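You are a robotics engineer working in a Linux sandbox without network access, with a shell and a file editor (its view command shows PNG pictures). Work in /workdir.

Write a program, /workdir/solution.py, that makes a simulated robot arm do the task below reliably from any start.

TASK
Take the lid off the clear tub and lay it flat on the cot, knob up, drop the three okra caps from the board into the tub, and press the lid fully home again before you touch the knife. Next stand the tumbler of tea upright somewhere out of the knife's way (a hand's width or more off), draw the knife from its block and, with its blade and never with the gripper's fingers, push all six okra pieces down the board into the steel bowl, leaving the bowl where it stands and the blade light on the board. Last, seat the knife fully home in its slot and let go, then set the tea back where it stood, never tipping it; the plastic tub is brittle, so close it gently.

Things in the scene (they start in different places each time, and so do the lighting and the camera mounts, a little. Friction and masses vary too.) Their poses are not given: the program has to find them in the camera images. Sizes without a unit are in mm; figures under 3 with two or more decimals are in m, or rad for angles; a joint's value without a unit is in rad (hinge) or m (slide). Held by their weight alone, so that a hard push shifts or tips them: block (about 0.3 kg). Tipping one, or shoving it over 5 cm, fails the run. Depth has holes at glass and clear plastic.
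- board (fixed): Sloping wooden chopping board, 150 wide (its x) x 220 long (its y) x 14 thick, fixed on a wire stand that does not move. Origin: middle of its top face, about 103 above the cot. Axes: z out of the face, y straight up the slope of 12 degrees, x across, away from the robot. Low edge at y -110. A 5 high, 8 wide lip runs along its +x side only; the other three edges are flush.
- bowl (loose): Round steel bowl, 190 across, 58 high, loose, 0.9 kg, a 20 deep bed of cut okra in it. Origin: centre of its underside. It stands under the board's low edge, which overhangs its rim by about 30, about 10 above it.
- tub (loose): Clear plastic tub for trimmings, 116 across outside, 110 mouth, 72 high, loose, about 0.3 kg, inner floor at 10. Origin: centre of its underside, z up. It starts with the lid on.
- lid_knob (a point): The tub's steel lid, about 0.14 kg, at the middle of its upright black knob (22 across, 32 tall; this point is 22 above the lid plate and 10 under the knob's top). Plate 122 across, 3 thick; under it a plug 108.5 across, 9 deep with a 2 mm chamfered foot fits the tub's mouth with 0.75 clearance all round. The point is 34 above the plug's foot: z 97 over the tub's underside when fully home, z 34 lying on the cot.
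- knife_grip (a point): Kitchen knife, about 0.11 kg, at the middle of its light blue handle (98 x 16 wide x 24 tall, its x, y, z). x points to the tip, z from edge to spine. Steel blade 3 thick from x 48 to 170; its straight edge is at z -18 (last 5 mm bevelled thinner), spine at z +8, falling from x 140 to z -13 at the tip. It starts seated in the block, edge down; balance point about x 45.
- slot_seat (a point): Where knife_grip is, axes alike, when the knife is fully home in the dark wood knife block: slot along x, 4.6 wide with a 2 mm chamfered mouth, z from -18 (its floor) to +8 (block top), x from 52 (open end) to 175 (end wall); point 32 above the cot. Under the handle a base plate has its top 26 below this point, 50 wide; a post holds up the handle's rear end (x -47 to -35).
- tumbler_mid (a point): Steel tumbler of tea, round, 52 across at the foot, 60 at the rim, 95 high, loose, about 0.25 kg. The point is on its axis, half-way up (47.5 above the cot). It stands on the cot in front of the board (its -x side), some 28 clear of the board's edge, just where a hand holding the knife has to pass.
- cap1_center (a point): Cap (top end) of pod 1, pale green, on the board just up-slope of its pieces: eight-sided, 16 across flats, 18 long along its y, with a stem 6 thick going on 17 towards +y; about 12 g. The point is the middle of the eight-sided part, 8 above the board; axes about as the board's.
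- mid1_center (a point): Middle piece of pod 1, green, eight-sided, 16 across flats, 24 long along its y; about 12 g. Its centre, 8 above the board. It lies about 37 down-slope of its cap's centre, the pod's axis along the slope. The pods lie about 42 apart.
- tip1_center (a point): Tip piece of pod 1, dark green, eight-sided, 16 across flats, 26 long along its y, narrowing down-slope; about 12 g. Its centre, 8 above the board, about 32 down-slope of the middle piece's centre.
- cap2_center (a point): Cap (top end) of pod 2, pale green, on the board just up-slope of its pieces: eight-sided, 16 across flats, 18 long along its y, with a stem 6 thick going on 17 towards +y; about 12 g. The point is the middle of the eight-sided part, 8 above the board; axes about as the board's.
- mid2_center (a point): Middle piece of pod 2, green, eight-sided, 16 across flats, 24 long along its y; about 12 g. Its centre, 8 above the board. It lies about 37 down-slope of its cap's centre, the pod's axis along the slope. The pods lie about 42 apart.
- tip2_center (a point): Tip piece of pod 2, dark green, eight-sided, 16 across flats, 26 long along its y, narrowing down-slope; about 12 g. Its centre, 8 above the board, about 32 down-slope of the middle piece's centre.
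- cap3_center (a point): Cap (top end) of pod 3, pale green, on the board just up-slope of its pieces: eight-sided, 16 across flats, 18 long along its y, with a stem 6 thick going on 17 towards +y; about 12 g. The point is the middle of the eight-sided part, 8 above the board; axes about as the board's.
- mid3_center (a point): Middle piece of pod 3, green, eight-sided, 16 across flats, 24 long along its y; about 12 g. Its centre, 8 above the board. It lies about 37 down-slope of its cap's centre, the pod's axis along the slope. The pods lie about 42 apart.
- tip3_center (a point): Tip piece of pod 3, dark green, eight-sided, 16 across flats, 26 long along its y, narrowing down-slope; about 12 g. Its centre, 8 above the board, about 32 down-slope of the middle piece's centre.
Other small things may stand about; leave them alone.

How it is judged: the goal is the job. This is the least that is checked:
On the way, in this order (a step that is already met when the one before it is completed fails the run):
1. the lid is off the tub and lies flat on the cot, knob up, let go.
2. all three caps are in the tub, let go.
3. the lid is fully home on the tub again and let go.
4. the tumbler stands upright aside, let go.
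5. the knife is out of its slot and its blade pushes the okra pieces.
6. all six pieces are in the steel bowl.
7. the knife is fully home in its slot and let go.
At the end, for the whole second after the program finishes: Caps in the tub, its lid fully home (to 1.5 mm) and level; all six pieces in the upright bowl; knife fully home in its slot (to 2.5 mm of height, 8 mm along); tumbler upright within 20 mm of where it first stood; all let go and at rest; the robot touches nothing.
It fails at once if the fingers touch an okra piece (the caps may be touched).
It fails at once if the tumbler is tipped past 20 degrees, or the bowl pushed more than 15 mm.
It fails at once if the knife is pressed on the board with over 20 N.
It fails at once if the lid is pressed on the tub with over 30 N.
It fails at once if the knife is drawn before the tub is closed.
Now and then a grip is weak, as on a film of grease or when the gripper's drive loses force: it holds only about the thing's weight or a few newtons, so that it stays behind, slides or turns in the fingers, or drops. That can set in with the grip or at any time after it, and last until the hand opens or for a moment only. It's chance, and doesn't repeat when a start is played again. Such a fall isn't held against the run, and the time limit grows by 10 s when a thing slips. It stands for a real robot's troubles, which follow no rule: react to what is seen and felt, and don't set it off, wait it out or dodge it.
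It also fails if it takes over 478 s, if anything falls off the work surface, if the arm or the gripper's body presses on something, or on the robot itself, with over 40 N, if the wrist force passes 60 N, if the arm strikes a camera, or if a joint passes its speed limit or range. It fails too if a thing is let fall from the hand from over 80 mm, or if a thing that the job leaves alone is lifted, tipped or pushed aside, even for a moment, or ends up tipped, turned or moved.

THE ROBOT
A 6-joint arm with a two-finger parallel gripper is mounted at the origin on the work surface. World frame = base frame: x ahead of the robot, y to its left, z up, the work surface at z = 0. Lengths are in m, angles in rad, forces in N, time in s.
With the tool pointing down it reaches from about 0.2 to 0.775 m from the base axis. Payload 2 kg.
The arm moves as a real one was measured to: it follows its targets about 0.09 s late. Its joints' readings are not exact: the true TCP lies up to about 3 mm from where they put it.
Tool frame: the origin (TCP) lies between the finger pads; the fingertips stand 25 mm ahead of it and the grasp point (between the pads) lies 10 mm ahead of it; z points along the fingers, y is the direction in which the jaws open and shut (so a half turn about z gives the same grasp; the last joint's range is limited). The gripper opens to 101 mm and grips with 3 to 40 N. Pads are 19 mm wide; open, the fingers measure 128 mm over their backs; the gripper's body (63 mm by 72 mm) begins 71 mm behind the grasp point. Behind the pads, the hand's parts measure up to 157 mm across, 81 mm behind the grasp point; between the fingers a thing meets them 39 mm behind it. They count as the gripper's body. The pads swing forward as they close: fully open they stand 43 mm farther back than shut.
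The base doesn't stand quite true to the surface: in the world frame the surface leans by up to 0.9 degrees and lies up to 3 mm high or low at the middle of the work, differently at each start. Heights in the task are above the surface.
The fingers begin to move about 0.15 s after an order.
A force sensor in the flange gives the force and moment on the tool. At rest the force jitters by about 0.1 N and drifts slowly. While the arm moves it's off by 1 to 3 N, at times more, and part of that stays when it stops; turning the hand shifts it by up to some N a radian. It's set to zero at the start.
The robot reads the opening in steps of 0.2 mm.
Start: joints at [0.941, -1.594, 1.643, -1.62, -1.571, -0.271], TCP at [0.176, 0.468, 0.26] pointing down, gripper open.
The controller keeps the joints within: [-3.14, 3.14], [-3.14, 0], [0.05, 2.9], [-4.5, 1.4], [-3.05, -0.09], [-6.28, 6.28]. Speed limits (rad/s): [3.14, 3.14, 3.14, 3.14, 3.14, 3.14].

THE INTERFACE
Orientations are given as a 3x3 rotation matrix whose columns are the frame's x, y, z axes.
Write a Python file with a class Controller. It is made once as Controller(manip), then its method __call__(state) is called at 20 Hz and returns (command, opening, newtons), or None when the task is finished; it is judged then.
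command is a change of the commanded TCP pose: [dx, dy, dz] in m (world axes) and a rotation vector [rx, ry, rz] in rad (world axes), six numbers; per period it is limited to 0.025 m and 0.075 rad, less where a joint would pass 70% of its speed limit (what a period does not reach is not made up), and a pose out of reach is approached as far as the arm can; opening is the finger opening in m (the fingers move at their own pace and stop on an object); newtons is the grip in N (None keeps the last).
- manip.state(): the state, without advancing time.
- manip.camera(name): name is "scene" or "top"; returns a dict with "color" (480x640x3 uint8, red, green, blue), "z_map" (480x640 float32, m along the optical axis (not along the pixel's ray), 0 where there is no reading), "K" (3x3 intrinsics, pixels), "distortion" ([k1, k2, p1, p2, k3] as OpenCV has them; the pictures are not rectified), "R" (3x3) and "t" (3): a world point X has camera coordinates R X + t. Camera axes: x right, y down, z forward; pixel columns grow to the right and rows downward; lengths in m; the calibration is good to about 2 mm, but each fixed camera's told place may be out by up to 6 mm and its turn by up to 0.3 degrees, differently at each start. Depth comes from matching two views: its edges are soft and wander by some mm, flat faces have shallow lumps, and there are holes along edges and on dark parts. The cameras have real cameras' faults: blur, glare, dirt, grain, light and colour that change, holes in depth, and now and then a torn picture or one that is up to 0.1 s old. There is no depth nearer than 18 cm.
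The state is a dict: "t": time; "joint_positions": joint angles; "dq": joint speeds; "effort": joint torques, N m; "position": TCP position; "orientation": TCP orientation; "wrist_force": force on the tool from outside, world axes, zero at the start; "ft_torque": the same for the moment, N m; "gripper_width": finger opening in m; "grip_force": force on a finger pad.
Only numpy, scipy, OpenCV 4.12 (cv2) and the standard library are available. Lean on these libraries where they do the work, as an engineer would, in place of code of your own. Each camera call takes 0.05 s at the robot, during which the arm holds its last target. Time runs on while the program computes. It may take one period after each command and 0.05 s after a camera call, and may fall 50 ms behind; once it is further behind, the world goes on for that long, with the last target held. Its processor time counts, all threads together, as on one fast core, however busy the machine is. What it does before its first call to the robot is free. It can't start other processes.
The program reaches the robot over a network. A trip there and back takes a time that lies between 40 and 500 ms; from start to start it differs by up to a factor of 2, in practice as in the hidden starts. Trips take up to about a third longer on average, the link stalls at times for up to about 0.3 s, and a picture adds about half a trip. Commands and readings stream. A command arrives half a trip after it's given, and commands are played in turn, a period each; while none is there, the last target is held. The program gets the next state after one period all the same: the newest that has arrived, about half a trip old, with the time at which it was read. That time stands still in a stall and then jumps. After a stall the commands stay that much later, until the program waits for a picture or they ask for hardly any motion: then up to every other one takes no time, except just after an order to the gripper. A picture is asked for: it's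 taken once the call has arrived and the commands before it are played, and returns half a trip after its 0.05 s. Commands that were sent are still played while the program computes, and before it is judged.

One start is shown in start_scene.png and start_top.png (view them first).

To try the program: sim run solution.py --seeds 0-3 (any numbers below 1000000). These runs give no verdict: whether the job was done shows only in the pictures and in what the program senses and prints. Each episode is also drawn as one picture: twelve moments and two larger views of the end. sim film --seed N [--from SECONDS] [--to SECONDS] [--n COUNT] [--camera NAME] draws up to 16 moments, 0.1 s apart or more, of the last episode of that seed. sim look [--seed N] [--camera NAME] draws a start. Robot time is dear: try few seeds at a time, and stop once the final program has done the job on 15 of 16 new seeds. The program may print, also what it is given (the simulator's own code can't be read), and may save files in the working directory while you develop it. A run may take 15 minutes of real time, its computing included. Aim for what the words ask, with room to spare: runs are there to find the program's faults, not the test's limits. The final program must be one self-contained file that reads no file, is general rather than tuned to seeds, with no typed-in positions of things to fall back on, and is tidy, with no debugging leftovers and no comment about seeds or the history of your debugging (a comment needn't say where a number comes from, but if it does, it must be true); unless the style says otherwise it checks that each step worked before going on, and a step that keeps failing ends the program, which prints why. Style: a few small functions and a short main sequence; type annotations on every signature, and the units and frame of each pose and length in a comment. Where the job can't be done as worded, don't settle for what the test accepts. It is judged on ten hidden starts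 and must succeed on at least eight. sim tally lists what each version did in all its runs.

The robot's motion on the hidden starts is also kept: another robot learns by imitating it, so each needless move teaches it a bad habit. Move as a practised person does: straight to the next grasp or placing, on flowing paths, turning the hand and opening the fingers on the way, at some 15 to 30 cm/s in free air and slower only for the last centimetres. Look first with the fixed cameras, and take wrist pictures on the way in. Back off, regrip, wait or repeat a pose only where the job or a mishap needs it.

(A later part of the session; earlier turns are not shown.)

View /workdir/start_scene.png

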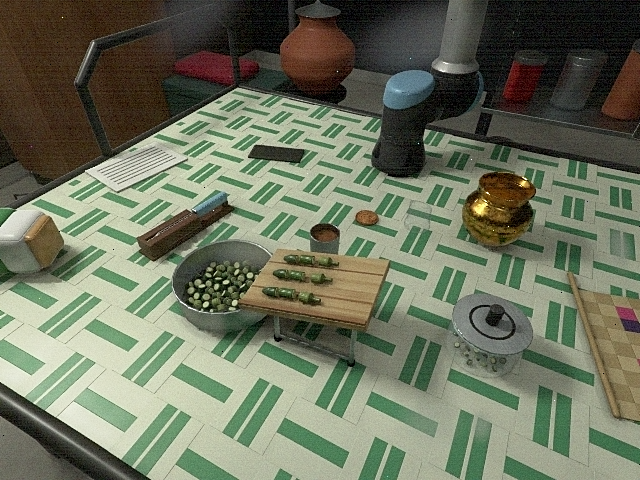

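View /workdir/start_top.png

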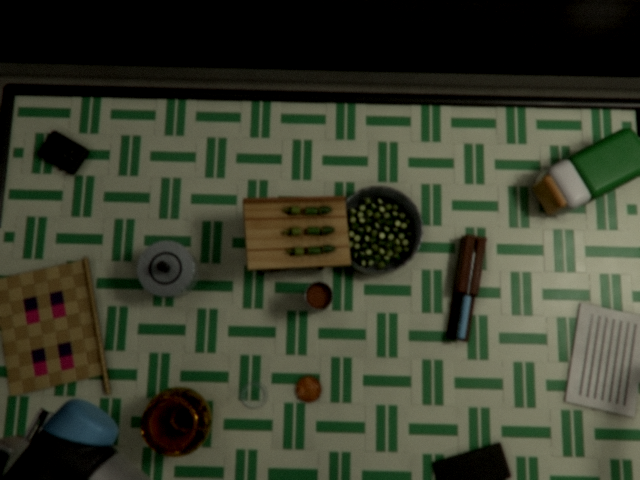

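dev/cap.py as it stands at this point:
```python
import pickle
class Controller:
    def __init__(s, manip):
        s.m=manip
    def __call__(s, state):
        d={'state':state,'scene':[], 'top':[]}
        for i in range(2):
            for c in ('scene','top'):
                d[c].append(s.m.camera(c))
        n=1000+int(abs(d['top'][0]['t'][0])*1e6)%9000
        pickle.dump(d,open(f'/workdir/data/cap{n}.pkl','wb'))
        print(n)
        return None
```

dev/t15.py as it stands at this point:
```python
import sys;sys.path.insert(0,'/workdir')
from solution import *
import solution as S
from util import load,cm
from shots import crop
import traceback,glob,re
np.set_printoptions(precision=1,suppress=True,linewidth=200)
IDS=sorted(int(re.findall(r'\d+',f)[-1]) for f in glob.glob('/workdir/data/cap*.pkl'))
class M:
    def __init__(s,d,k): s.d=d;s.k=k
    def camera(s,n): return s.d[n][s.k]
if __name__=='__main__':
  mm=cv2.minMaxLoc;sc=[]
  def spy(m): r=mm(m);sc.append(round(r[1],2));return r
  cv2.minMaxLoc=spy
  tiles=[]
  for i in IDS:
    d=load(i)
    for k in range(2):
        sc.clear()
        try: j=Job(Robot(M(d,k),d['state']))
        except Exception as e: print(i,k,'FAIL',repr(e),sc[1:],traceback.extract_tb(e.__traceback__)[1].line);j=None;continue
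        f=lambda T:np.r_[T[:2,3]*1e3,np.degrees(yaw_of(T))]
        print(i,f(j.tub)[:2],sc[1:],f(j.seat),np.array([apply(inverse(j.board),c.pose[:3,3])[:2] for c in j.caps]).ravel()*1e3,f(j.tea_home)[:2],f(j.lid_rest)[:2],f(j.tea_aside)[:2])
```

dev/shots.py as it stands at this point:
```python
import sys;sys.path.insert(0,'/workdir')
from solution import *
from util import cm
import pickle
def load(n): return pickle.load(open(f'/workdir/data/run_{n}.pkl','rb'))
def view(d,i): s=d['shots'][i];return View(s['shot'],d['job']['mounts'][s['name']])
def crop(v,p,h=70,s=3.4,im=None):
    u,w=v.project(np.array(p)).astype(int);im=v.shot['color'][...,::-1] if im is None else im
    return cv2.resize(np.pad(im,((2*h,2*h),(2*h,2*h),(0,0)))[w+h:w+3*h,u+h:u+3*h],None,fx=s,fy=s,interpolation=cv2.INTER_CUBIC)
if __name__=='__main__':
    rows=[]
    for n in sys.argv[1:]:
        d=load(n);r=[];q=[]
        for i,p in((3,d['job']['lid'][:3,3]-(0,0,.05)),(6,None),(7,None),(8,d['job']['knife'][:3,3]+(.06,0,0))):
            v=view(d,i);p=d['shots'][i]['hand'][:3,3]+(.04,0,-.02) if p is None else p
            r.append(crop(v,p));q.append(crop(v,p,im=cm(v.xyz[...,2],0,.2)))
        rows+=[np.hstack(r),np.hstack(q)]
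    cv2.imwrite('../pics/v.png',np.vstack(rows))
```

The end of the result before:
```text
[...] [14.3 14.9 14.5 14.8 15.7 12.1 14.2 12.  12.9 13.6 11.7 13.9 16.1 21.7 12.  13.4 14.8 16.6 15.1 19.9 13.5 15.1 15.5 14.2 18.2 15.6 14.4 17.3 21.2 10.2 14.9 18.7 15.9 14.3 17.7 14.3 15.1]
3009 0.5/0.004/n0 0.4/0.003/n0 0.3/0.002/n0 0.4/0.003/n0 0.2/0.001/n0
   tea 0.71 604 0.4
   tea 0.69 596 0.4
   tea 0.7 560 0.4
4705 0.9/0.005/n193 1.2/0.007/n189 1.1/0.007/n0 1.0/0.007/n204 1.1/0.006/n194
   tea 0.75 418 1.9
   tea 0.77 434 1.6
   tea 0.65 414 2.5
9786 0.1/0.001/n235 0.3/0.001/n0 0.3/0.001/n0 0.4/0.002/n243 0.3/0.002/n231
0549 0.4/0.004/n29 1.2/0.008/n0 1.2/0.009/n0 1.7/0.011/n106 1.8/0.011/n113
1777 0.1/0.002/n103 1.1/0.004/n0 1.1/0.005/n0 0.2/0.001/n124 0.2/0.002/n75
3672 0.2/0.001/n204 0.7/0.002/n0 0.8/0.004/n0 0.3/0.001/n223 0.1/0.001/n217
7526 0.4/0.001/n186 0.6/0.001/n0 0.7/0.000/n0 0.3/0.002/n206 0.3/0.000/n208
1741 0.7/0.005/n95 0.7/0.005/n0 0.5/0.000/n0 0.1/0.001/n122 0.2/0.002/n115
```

```bash
cd /workdir; md5sum solution.py; sim run solution.py --seeds 200-203
```

```text
cb693e4d00428c2802248e2b89a10d10  solution.py
seed 200: ran (65.78 s, 0.47 s of it while the program computed)
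  peaks (forces smoothed over 0.04 s; joint_speed as a share of its limit): {'wrist_N': 15.35, 'joint_speed': 0.26}
  printed:
    Done: every step was checked.
seed 201: ran (63.72 s, 0.43 s of it while the program computed)
  peaks (forces smoothed over 0.04 s; joint_speed as a share of its limit): {'wrist_N': 15.21, 'joint_speed': 0.26}
  printed:
    Done: every step was checked.
seed 202: ran (65.87 s, 0.53 s of it while the program computed)
  peaks (forces smoothed over 0.04 s; joint_speed as a share of its limit): {'wrist_N': 15.39, 'joint_speed': 0.26}
  printed:
    Done: every step was checked.
seed 203: ran (37.12 s, 0.56 s of it while the program computed)
  peaks (forces smoothed over 0.04 s; joint_speed as a share of its limit): {'wrist_N': 15.07, 'joint_speed': 0.24}
  printed:
    Trying to drop a cap into the tub: it slipped from the fingers
    Trying to drop a cap into the tub: the cap is not to be seen
    Trying to drop a cap into the tub: the cap is not to be seen
    Trying to drop a cap into the tub: the cap is not to be seen
    Stopped: could not drop a cap into the tub in 4 tries
seed 200 drawn, picture: /workdir/pics/film_100_200.png
seed 201 drawn, picture: /workdir/pics/film_100_201.png
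seed 202 drawn, picture: /workdir/pics/film_100_202.png
seed 203 drawn, picture: /workdir/pics/film_100_203.png
4 run
```

View /workdir/pics/film_100_203.png

View /workdir/pics/film_100_200.png

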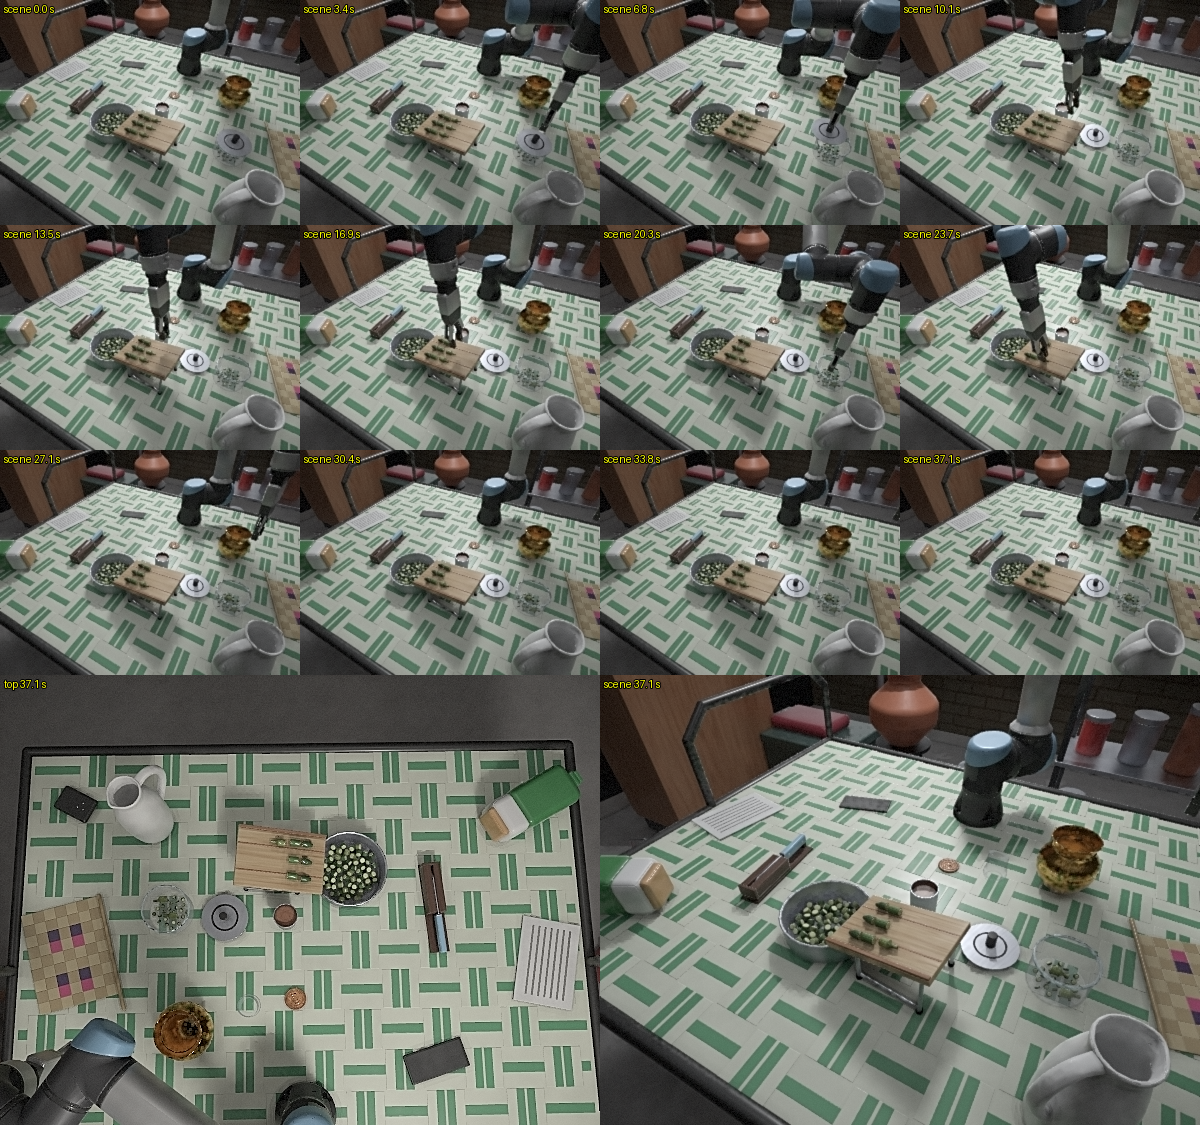

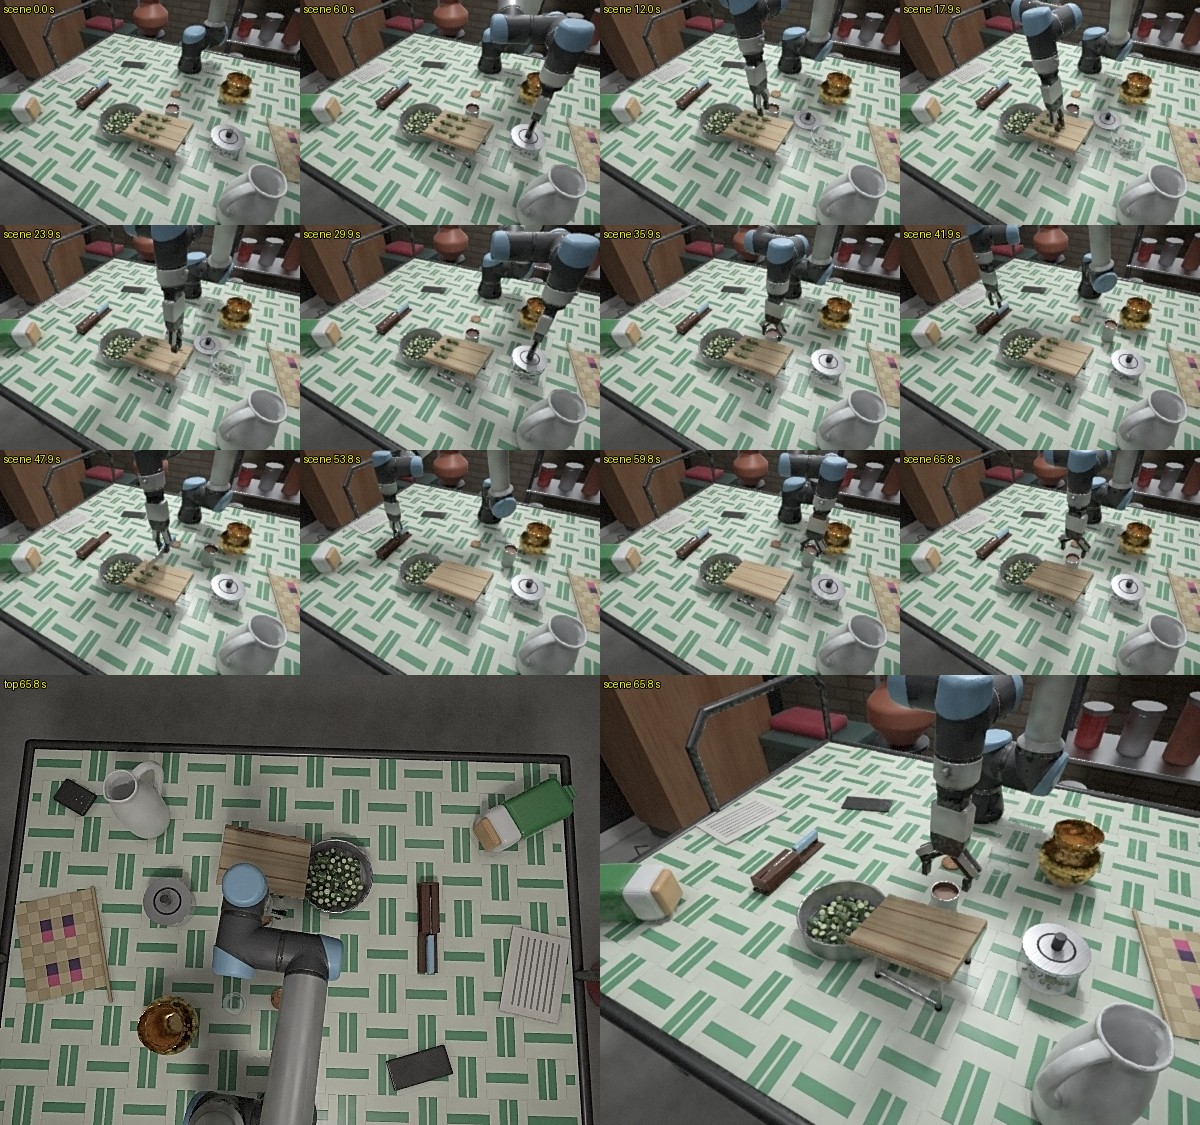

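```bash
cd /workdir; sim run dev/cap.py --seeds 203 | tail -2; sim film --seed 203 --help >/dev/null 2>&1; cd dev; cat > t20.py <<'EOF'
from t15 import *
import shots
def m(j,V,c):
    centre=apply(inverse(j.board),c.pose[:3,3])[:2];o=find_okra(V,j.board)[:,:2]-centre
    o=o[np.all(abs(o-(0,.005))<(.021,.021),axis=1)]
    if len(o)<5: return (len(o),0,0)
    return (len(o),*(o[o[:,1]>o[:,1].max()-.024].mean(0)*1e3))
A=[]
for i in IDS:
    d=load(i);j=Job(Robot(M(d,0),d['state']));v=View(d['scene'][1],j.robot.mounts['scene']);A.append([m(j,[v],c) for c in j.caps]);print(i,np.ravel(A[-1]))
A=np.array(A);print(A.mean(0),A.std(0),A.min(0),A.max(0),sep='\n')
for n in '3009 4705 9786 0549 1777 3672 7526 1741'.split():
    d=shots.load(n)
    class MM:
        def camera(s,nm): return d['shots'][0 if nm=='top' else 1]['shot']
    j=Job(Robot(MM(),d['log'][0]['state']))
    print(n,[[m(j,[shots.view(d,i)],c)[0] for c in j.caps] for i,s in enumerate(d['shots']) if s['name']=='scene'])
EOF
python3 t20.py
```

```text
    4012
1 run
0 [493.   -0.1   1.6 551.    0.4   4.1 468.   -0.2   1.4]
1 [472.   -0.2   1.6 480.   -0.3   1.9 452.    0.1   2.5]
2 [514.   -0.6   1.5 488.   -0.5   1.6 497.   -0.3   1.4]
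3 [509.   -0.2   1.6 504.    0.2   1.4 415.    0.2   0.2]
4 [507.   -0.    1.8 496.    0.1   2.6 499.   -0.5   2.4]
5 [483.    0.1  -0.9 499.   -0.2  -0.  444.    0.5  -0.2]
6 [497.   -0.2   1.1 502.   -0.2   0.9 504.   -0.5   0.9]
7 [444.    0.3   0.6 446.    0.4   2.7 427.   -0.1  -0.5]
8 [305.   -0.6   0.4 321.   -0.6   0.9 351.   -0.8   1.7]
9 [445.   -0.9   0.7 446.   -0.7   0.9 461.   -0.7   0.7]
10 [353.    0.3  -0.5 375.   -0.1  -0.9 346.    0.1  -0.1]
11 [477.    0.3   0.1 496.    0.1   0.8 461.    0.1   0.8]
1216 [454.   -0.6   1.6 451.   -1.2   3.  453.   -0.9   2.8]
1525 [650.    2.    8.9 609.    1.4   7.  594.    0.9   5.2]
2021 [404.   -0.3   0.1 418.   -0.2  -0.9 374.    0.2  -0.6]
2085 [428.   -0.5   0.1 431.   -0.4   0.4 382.   -0.7   0.4]
2265 [524.   -0.2   1.6 516.   -0.2   2.4 531.   -0.6   2.4]
2424 [548.   -0.5   3.1 585.   -0.7   3.2 526.   -0.1   2.8]
2462 [582.   -0.4   3.3 588.   -0.2   3.4 527.    0.3   1.8]
2506 [407.   -1.2   2.1 466.    1.    6.5 423.   -0.6   5. ]
3277 [381.   -0.    0.9 367.    0.2   0.9 374.    0.2   2.4]
3348 [481.   -0.3   2.1 513.   -0.3   3.8 452.   -0.3   2.1]
3535 [494.   -0.1   3.1 514.   -0.3   2.5 493.   -0.5   2.3]
3599 [510.   -0.6   1.  503.   -0.4   0.9 481.   -0.4   0.9]
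4012 [0 0 0 0 0 0 0 0 0]
4327 [643.    0.8   4.5 648.    0.5   4.4 625.    0.3   4.4]
4485 [579.   -1.1   2.2 539.   -0.2   2.4 557.   -1.1   3.3]
4901 [413.   -0.6   1.6 471.   -0.1   3.1 437.   -0.2   1.6]
5317 [544.   -1.3   4.6 526.    0.1   4.6 509.   -0.4   3.9]
5346 [510.   -0.    3.7 619.    2.1   5.3 661.    1.3   7.8]
5773 [216.   -2.6  -1.9 262.   -2.4  -1.4 362.   -1.2   1.3]
5947 [493.   -1.1   1.4 464.   -2.1   1.8 410.   -1.7   0.4]
6733 [606.    0.5   5.  572.    1.    5.2 552.    0.8   5.2]
7026 [535.   -0.1   4.1 522.   -0.3   2.5 510.   -0.4   3.1]
7940 [390.   -1.1   0.  435.   -1.6   0.4 459.   -1.1   1.5]
8285 [529.    0.2   3.7 561.    0.3   4.  562.    0.5   4.1]
9046 [563.    0.1   0.8 546.    0.2   0.9 517.    0.1  -0. ]
9369 [375.   -0.6   2.3 424.   -0.8   2.3 420.   -0.7   2.3]
[[467.3  -0.3   1.8]
 [477.7  -0.2   2.3]
 [460.9  -0.2   2. ]]
[[116.    0.7   1.9]
 [110.8   0.8   2. ]
 [105.    0.6   1.8]]
[[ 0.  -2.6 -1.9]
 [ 0.  -2.4 -1.4]
 [ 0.  -1.7 -0.6]]
[[650.    2.    8.9]
 [648.    2.1   7. ]
 [661.    1.3   7.8]]
3009 [[484, 539, 500], [503, 521, 436], [395, 557, 470], [0, 0, 0], [0, 0, 0], [0, 0, 0], [0, 0, 0], [0, 0, 0], [0, 0, 0], [0, 0, 0], [0, 0, 0], [0, 0, 0]]
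4705 [[505, 479, 422], [485, 498, 412], [495, 512, 415], [486, 513, 417], [0, 499, 416], [0, 474, 425], [0, 0, 0], [0, 0, 0], [0, 0, 0], [0, 0, 0], [0, 0, 0], [0, 0, 0], [0, 0, 0], [0, 0, 0], [0, 0, 0], [0, 0, 0]]
9786 [[507, 478, 501], [507, 485, 512], [543, 511, 526], [0, 0, 0], [0, 0, 0], [0, 0, 0], [0, 0, 0], [0, 0, 0], [0, 0, 0]]
0549 [[510, 485, 483], [531, 506, 495], [565, 517, 502], [0, 0, 0], [0, 0, 0], [0, 0, 0], [0, 0, 0], [0, 0, 0], [0, 0, 0]]
1777 [[466, 482, 451], [445, 467, 429], [519, 496, 473], [0, 0, 0], [0, 0, 0], [0, 0, 0], [0, 0, 0], [0, 0, 0], [0, 0, 0]]
3672 [[499, 513, 464], [474, 476, 455], [499, 485, 422], [0, 0, 0], [0, 0, 0], [0, 0, 0], [0, 0, 0], [0, 0, 0], [0, 0, 0]]
7526 [[420, 440, 413], [364, 461, 363], [359, 432, 422], [0, 0, 0], [0, 0, 0], [0, 0, 0], [0, 0, 0], [0, 0, 0], [0, 0, 0]]
1741 [[454, 419, 448], [408, 415, 444], [472, 428, 446], [0, 0, 0], [0, 0, 0], [0, 0, 0], [0, 0, 0], [0, 0, 0], [0, 0, 0]]
```

```bash
cd /workdir/dev; cat > t21.py <<'EOF'
from t15 import *
import shots
T=[]
for i in (4012,5773,8,1525,5346,10,2021,4327):
    d=load(i);j=Job(Robot(M(d,0),d['state']));v=View(d['scene'][1],j.robot.mounts['scene'])
    P=apply(j.board,grid((-0.063, 0.068), (-0.104, 0.104), 0.008, 0.001));l,r,b=cv2.split(v.sample(v.tone,P));ok=find_okra([v],j.board)
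    m=np.zeros(l.shape+(3,),np.uint8);m[np.rint((ok[:,0]+.063)*1e3).astype(int),np.rint((ok[:,1]+.104)*1e3).astype(int)]=255
    print(i,len(ok),np.median(r).round(3),np.percentile(r,[2,5,10,25]).round(3),(np.percentile(l,[2,10,25])-np.median(l)).round(2),np.median(b).round(3))
    T.append(np.vstack([v.sample(v.shot['color'][...,::-1].copy(),P),cm(r-np.median(r),-.3,.1),cm(l-np.median(l),-1,.3),cm(b-np.median(b),-.3,.3),m]))
cv2.imwrite('../pics/v.png',cv2.resize(np.hstack(T),None,fx=1.2,fy=1.2))
EOF
python3 t21.py
```

View /workdir/pics/v.png

```text
4012 200 0.067 [0. 0. 0. 0.] [-0.4 -0.3 -0.1] -0.227
5773 3448 0.149 [-0.1 -0.   0.   0.1] [-1.1 -0.9 -0.4] -0.358
8 3638 0.084 [-0.1 -0.1 -0.   0.1] [-1.3 -0.9 -0.4] -0.212
1525 5639 0.062 [-0.3 -0.2 -0.1  0. ] [-1.3 -0.9 -0.4] -0.153
5346 5216 0.101 [-0.1 -0.1 -0.   0.1] [-0.7 -0.5 -0.3] -0.34
10 3687 0.166 [-0.1 -0.1 -0.   0.1] [-1.1 -0.8 -0.4] -0.402
2021 4256 0.195 [-0.2 -0.1 -0.   0.1] [-1.1 -0.8 -0.3] -0.437
4327 5766 0.104 [-0.1 -0.1 -0.1  0. ] [-0.5 -0.3 -0.1] -0.232
```

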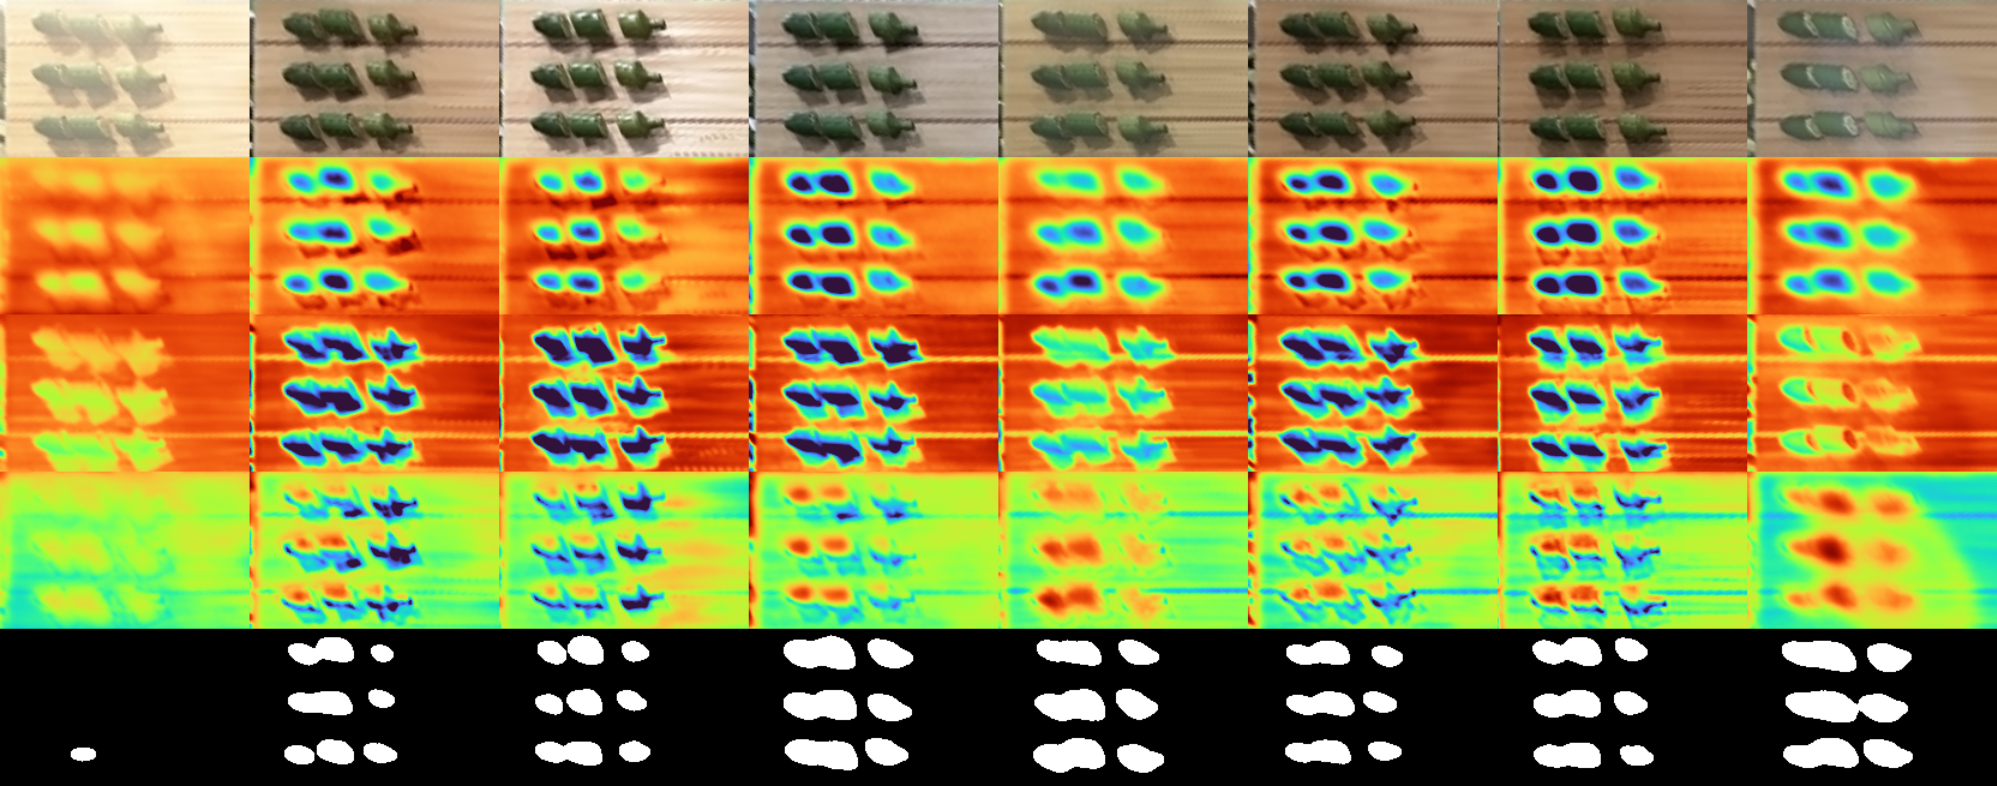

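```bash
cd /workdir/dev; cat > t22.py <<'EOF'
from t15 import *
import shots
def relief(v,board):
    P=grid((-0.063, 0.068), (-0.104, 0.104), 0.008, 0.001)
    z=apply(inverse(board),v.sample(v.xyz,apply(board,P)))[...,2]
    return z-np.nanmedian(z),np.nanmedian(z)
T=[]
for i in IDS:
    d=load(i);j=Job(Robot(M(d,0),d['state']));v=View(d['scene'][1],j.robot.mounts['scene']);z,m=relief(v,j.board);print(i,round(m*1e3,1),end='; ');T.append(cm(z,-.005,.02))
for n in '3009 4705 9786 0549 1777 3672 7526 1741'.split():
    d=shots.load(n)
    class MM:
        def camera(s,nm): return d['shots'][0 if nm=='top' else 1]['shot']
    j=Job(Robot(MM(),d['log'][0]['state']));V=[shots.view(d,i) for i,s in enumerate(d['shots']) if s['name']=='scene']
    T+=[cm(relief(v,j.board)[0],-.005,.02) for v in (V[-5],V[-3])]
T=[np.pad(t,((2,2),(2,2),(0,0)),constant_values=255) for t in T]
cv2.imwrite('../pics/v.png',np.vstack([np.hstack(T[i:i+9]) for i in range(0,54,9)]))
EOF
python3 t22.py
```

View /workdir/pics/v.png

```text
0 0.2; 1 0.3; 2 0.7; 3 -0.1; 4 -0.6; 5 0.4; 6 -0.5; 7 -0.1; 8 0.3; 9 0.1; 10 0.0; 11 0.2; 1216 0.2; 1525 -0.5; 2021 0.9; 2085 0.4; 2265 0.5; 2424 0.3; 2462 0.4; 2506 -0.7; 3277 -0.4; 3348 -0.2; 3535 -0.1; 3599 0.3; 4012 -0.2; 4327 -0.1; 4485 0.4; 4901 0.4; 5317 0.5; 5346 0.4; 5773 0.4; 5947 0.6; 6733 -0.1; 7026 0.3; 7940 0.3; 8285 0.3; 9046 0.6; 9369 0.4;
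```

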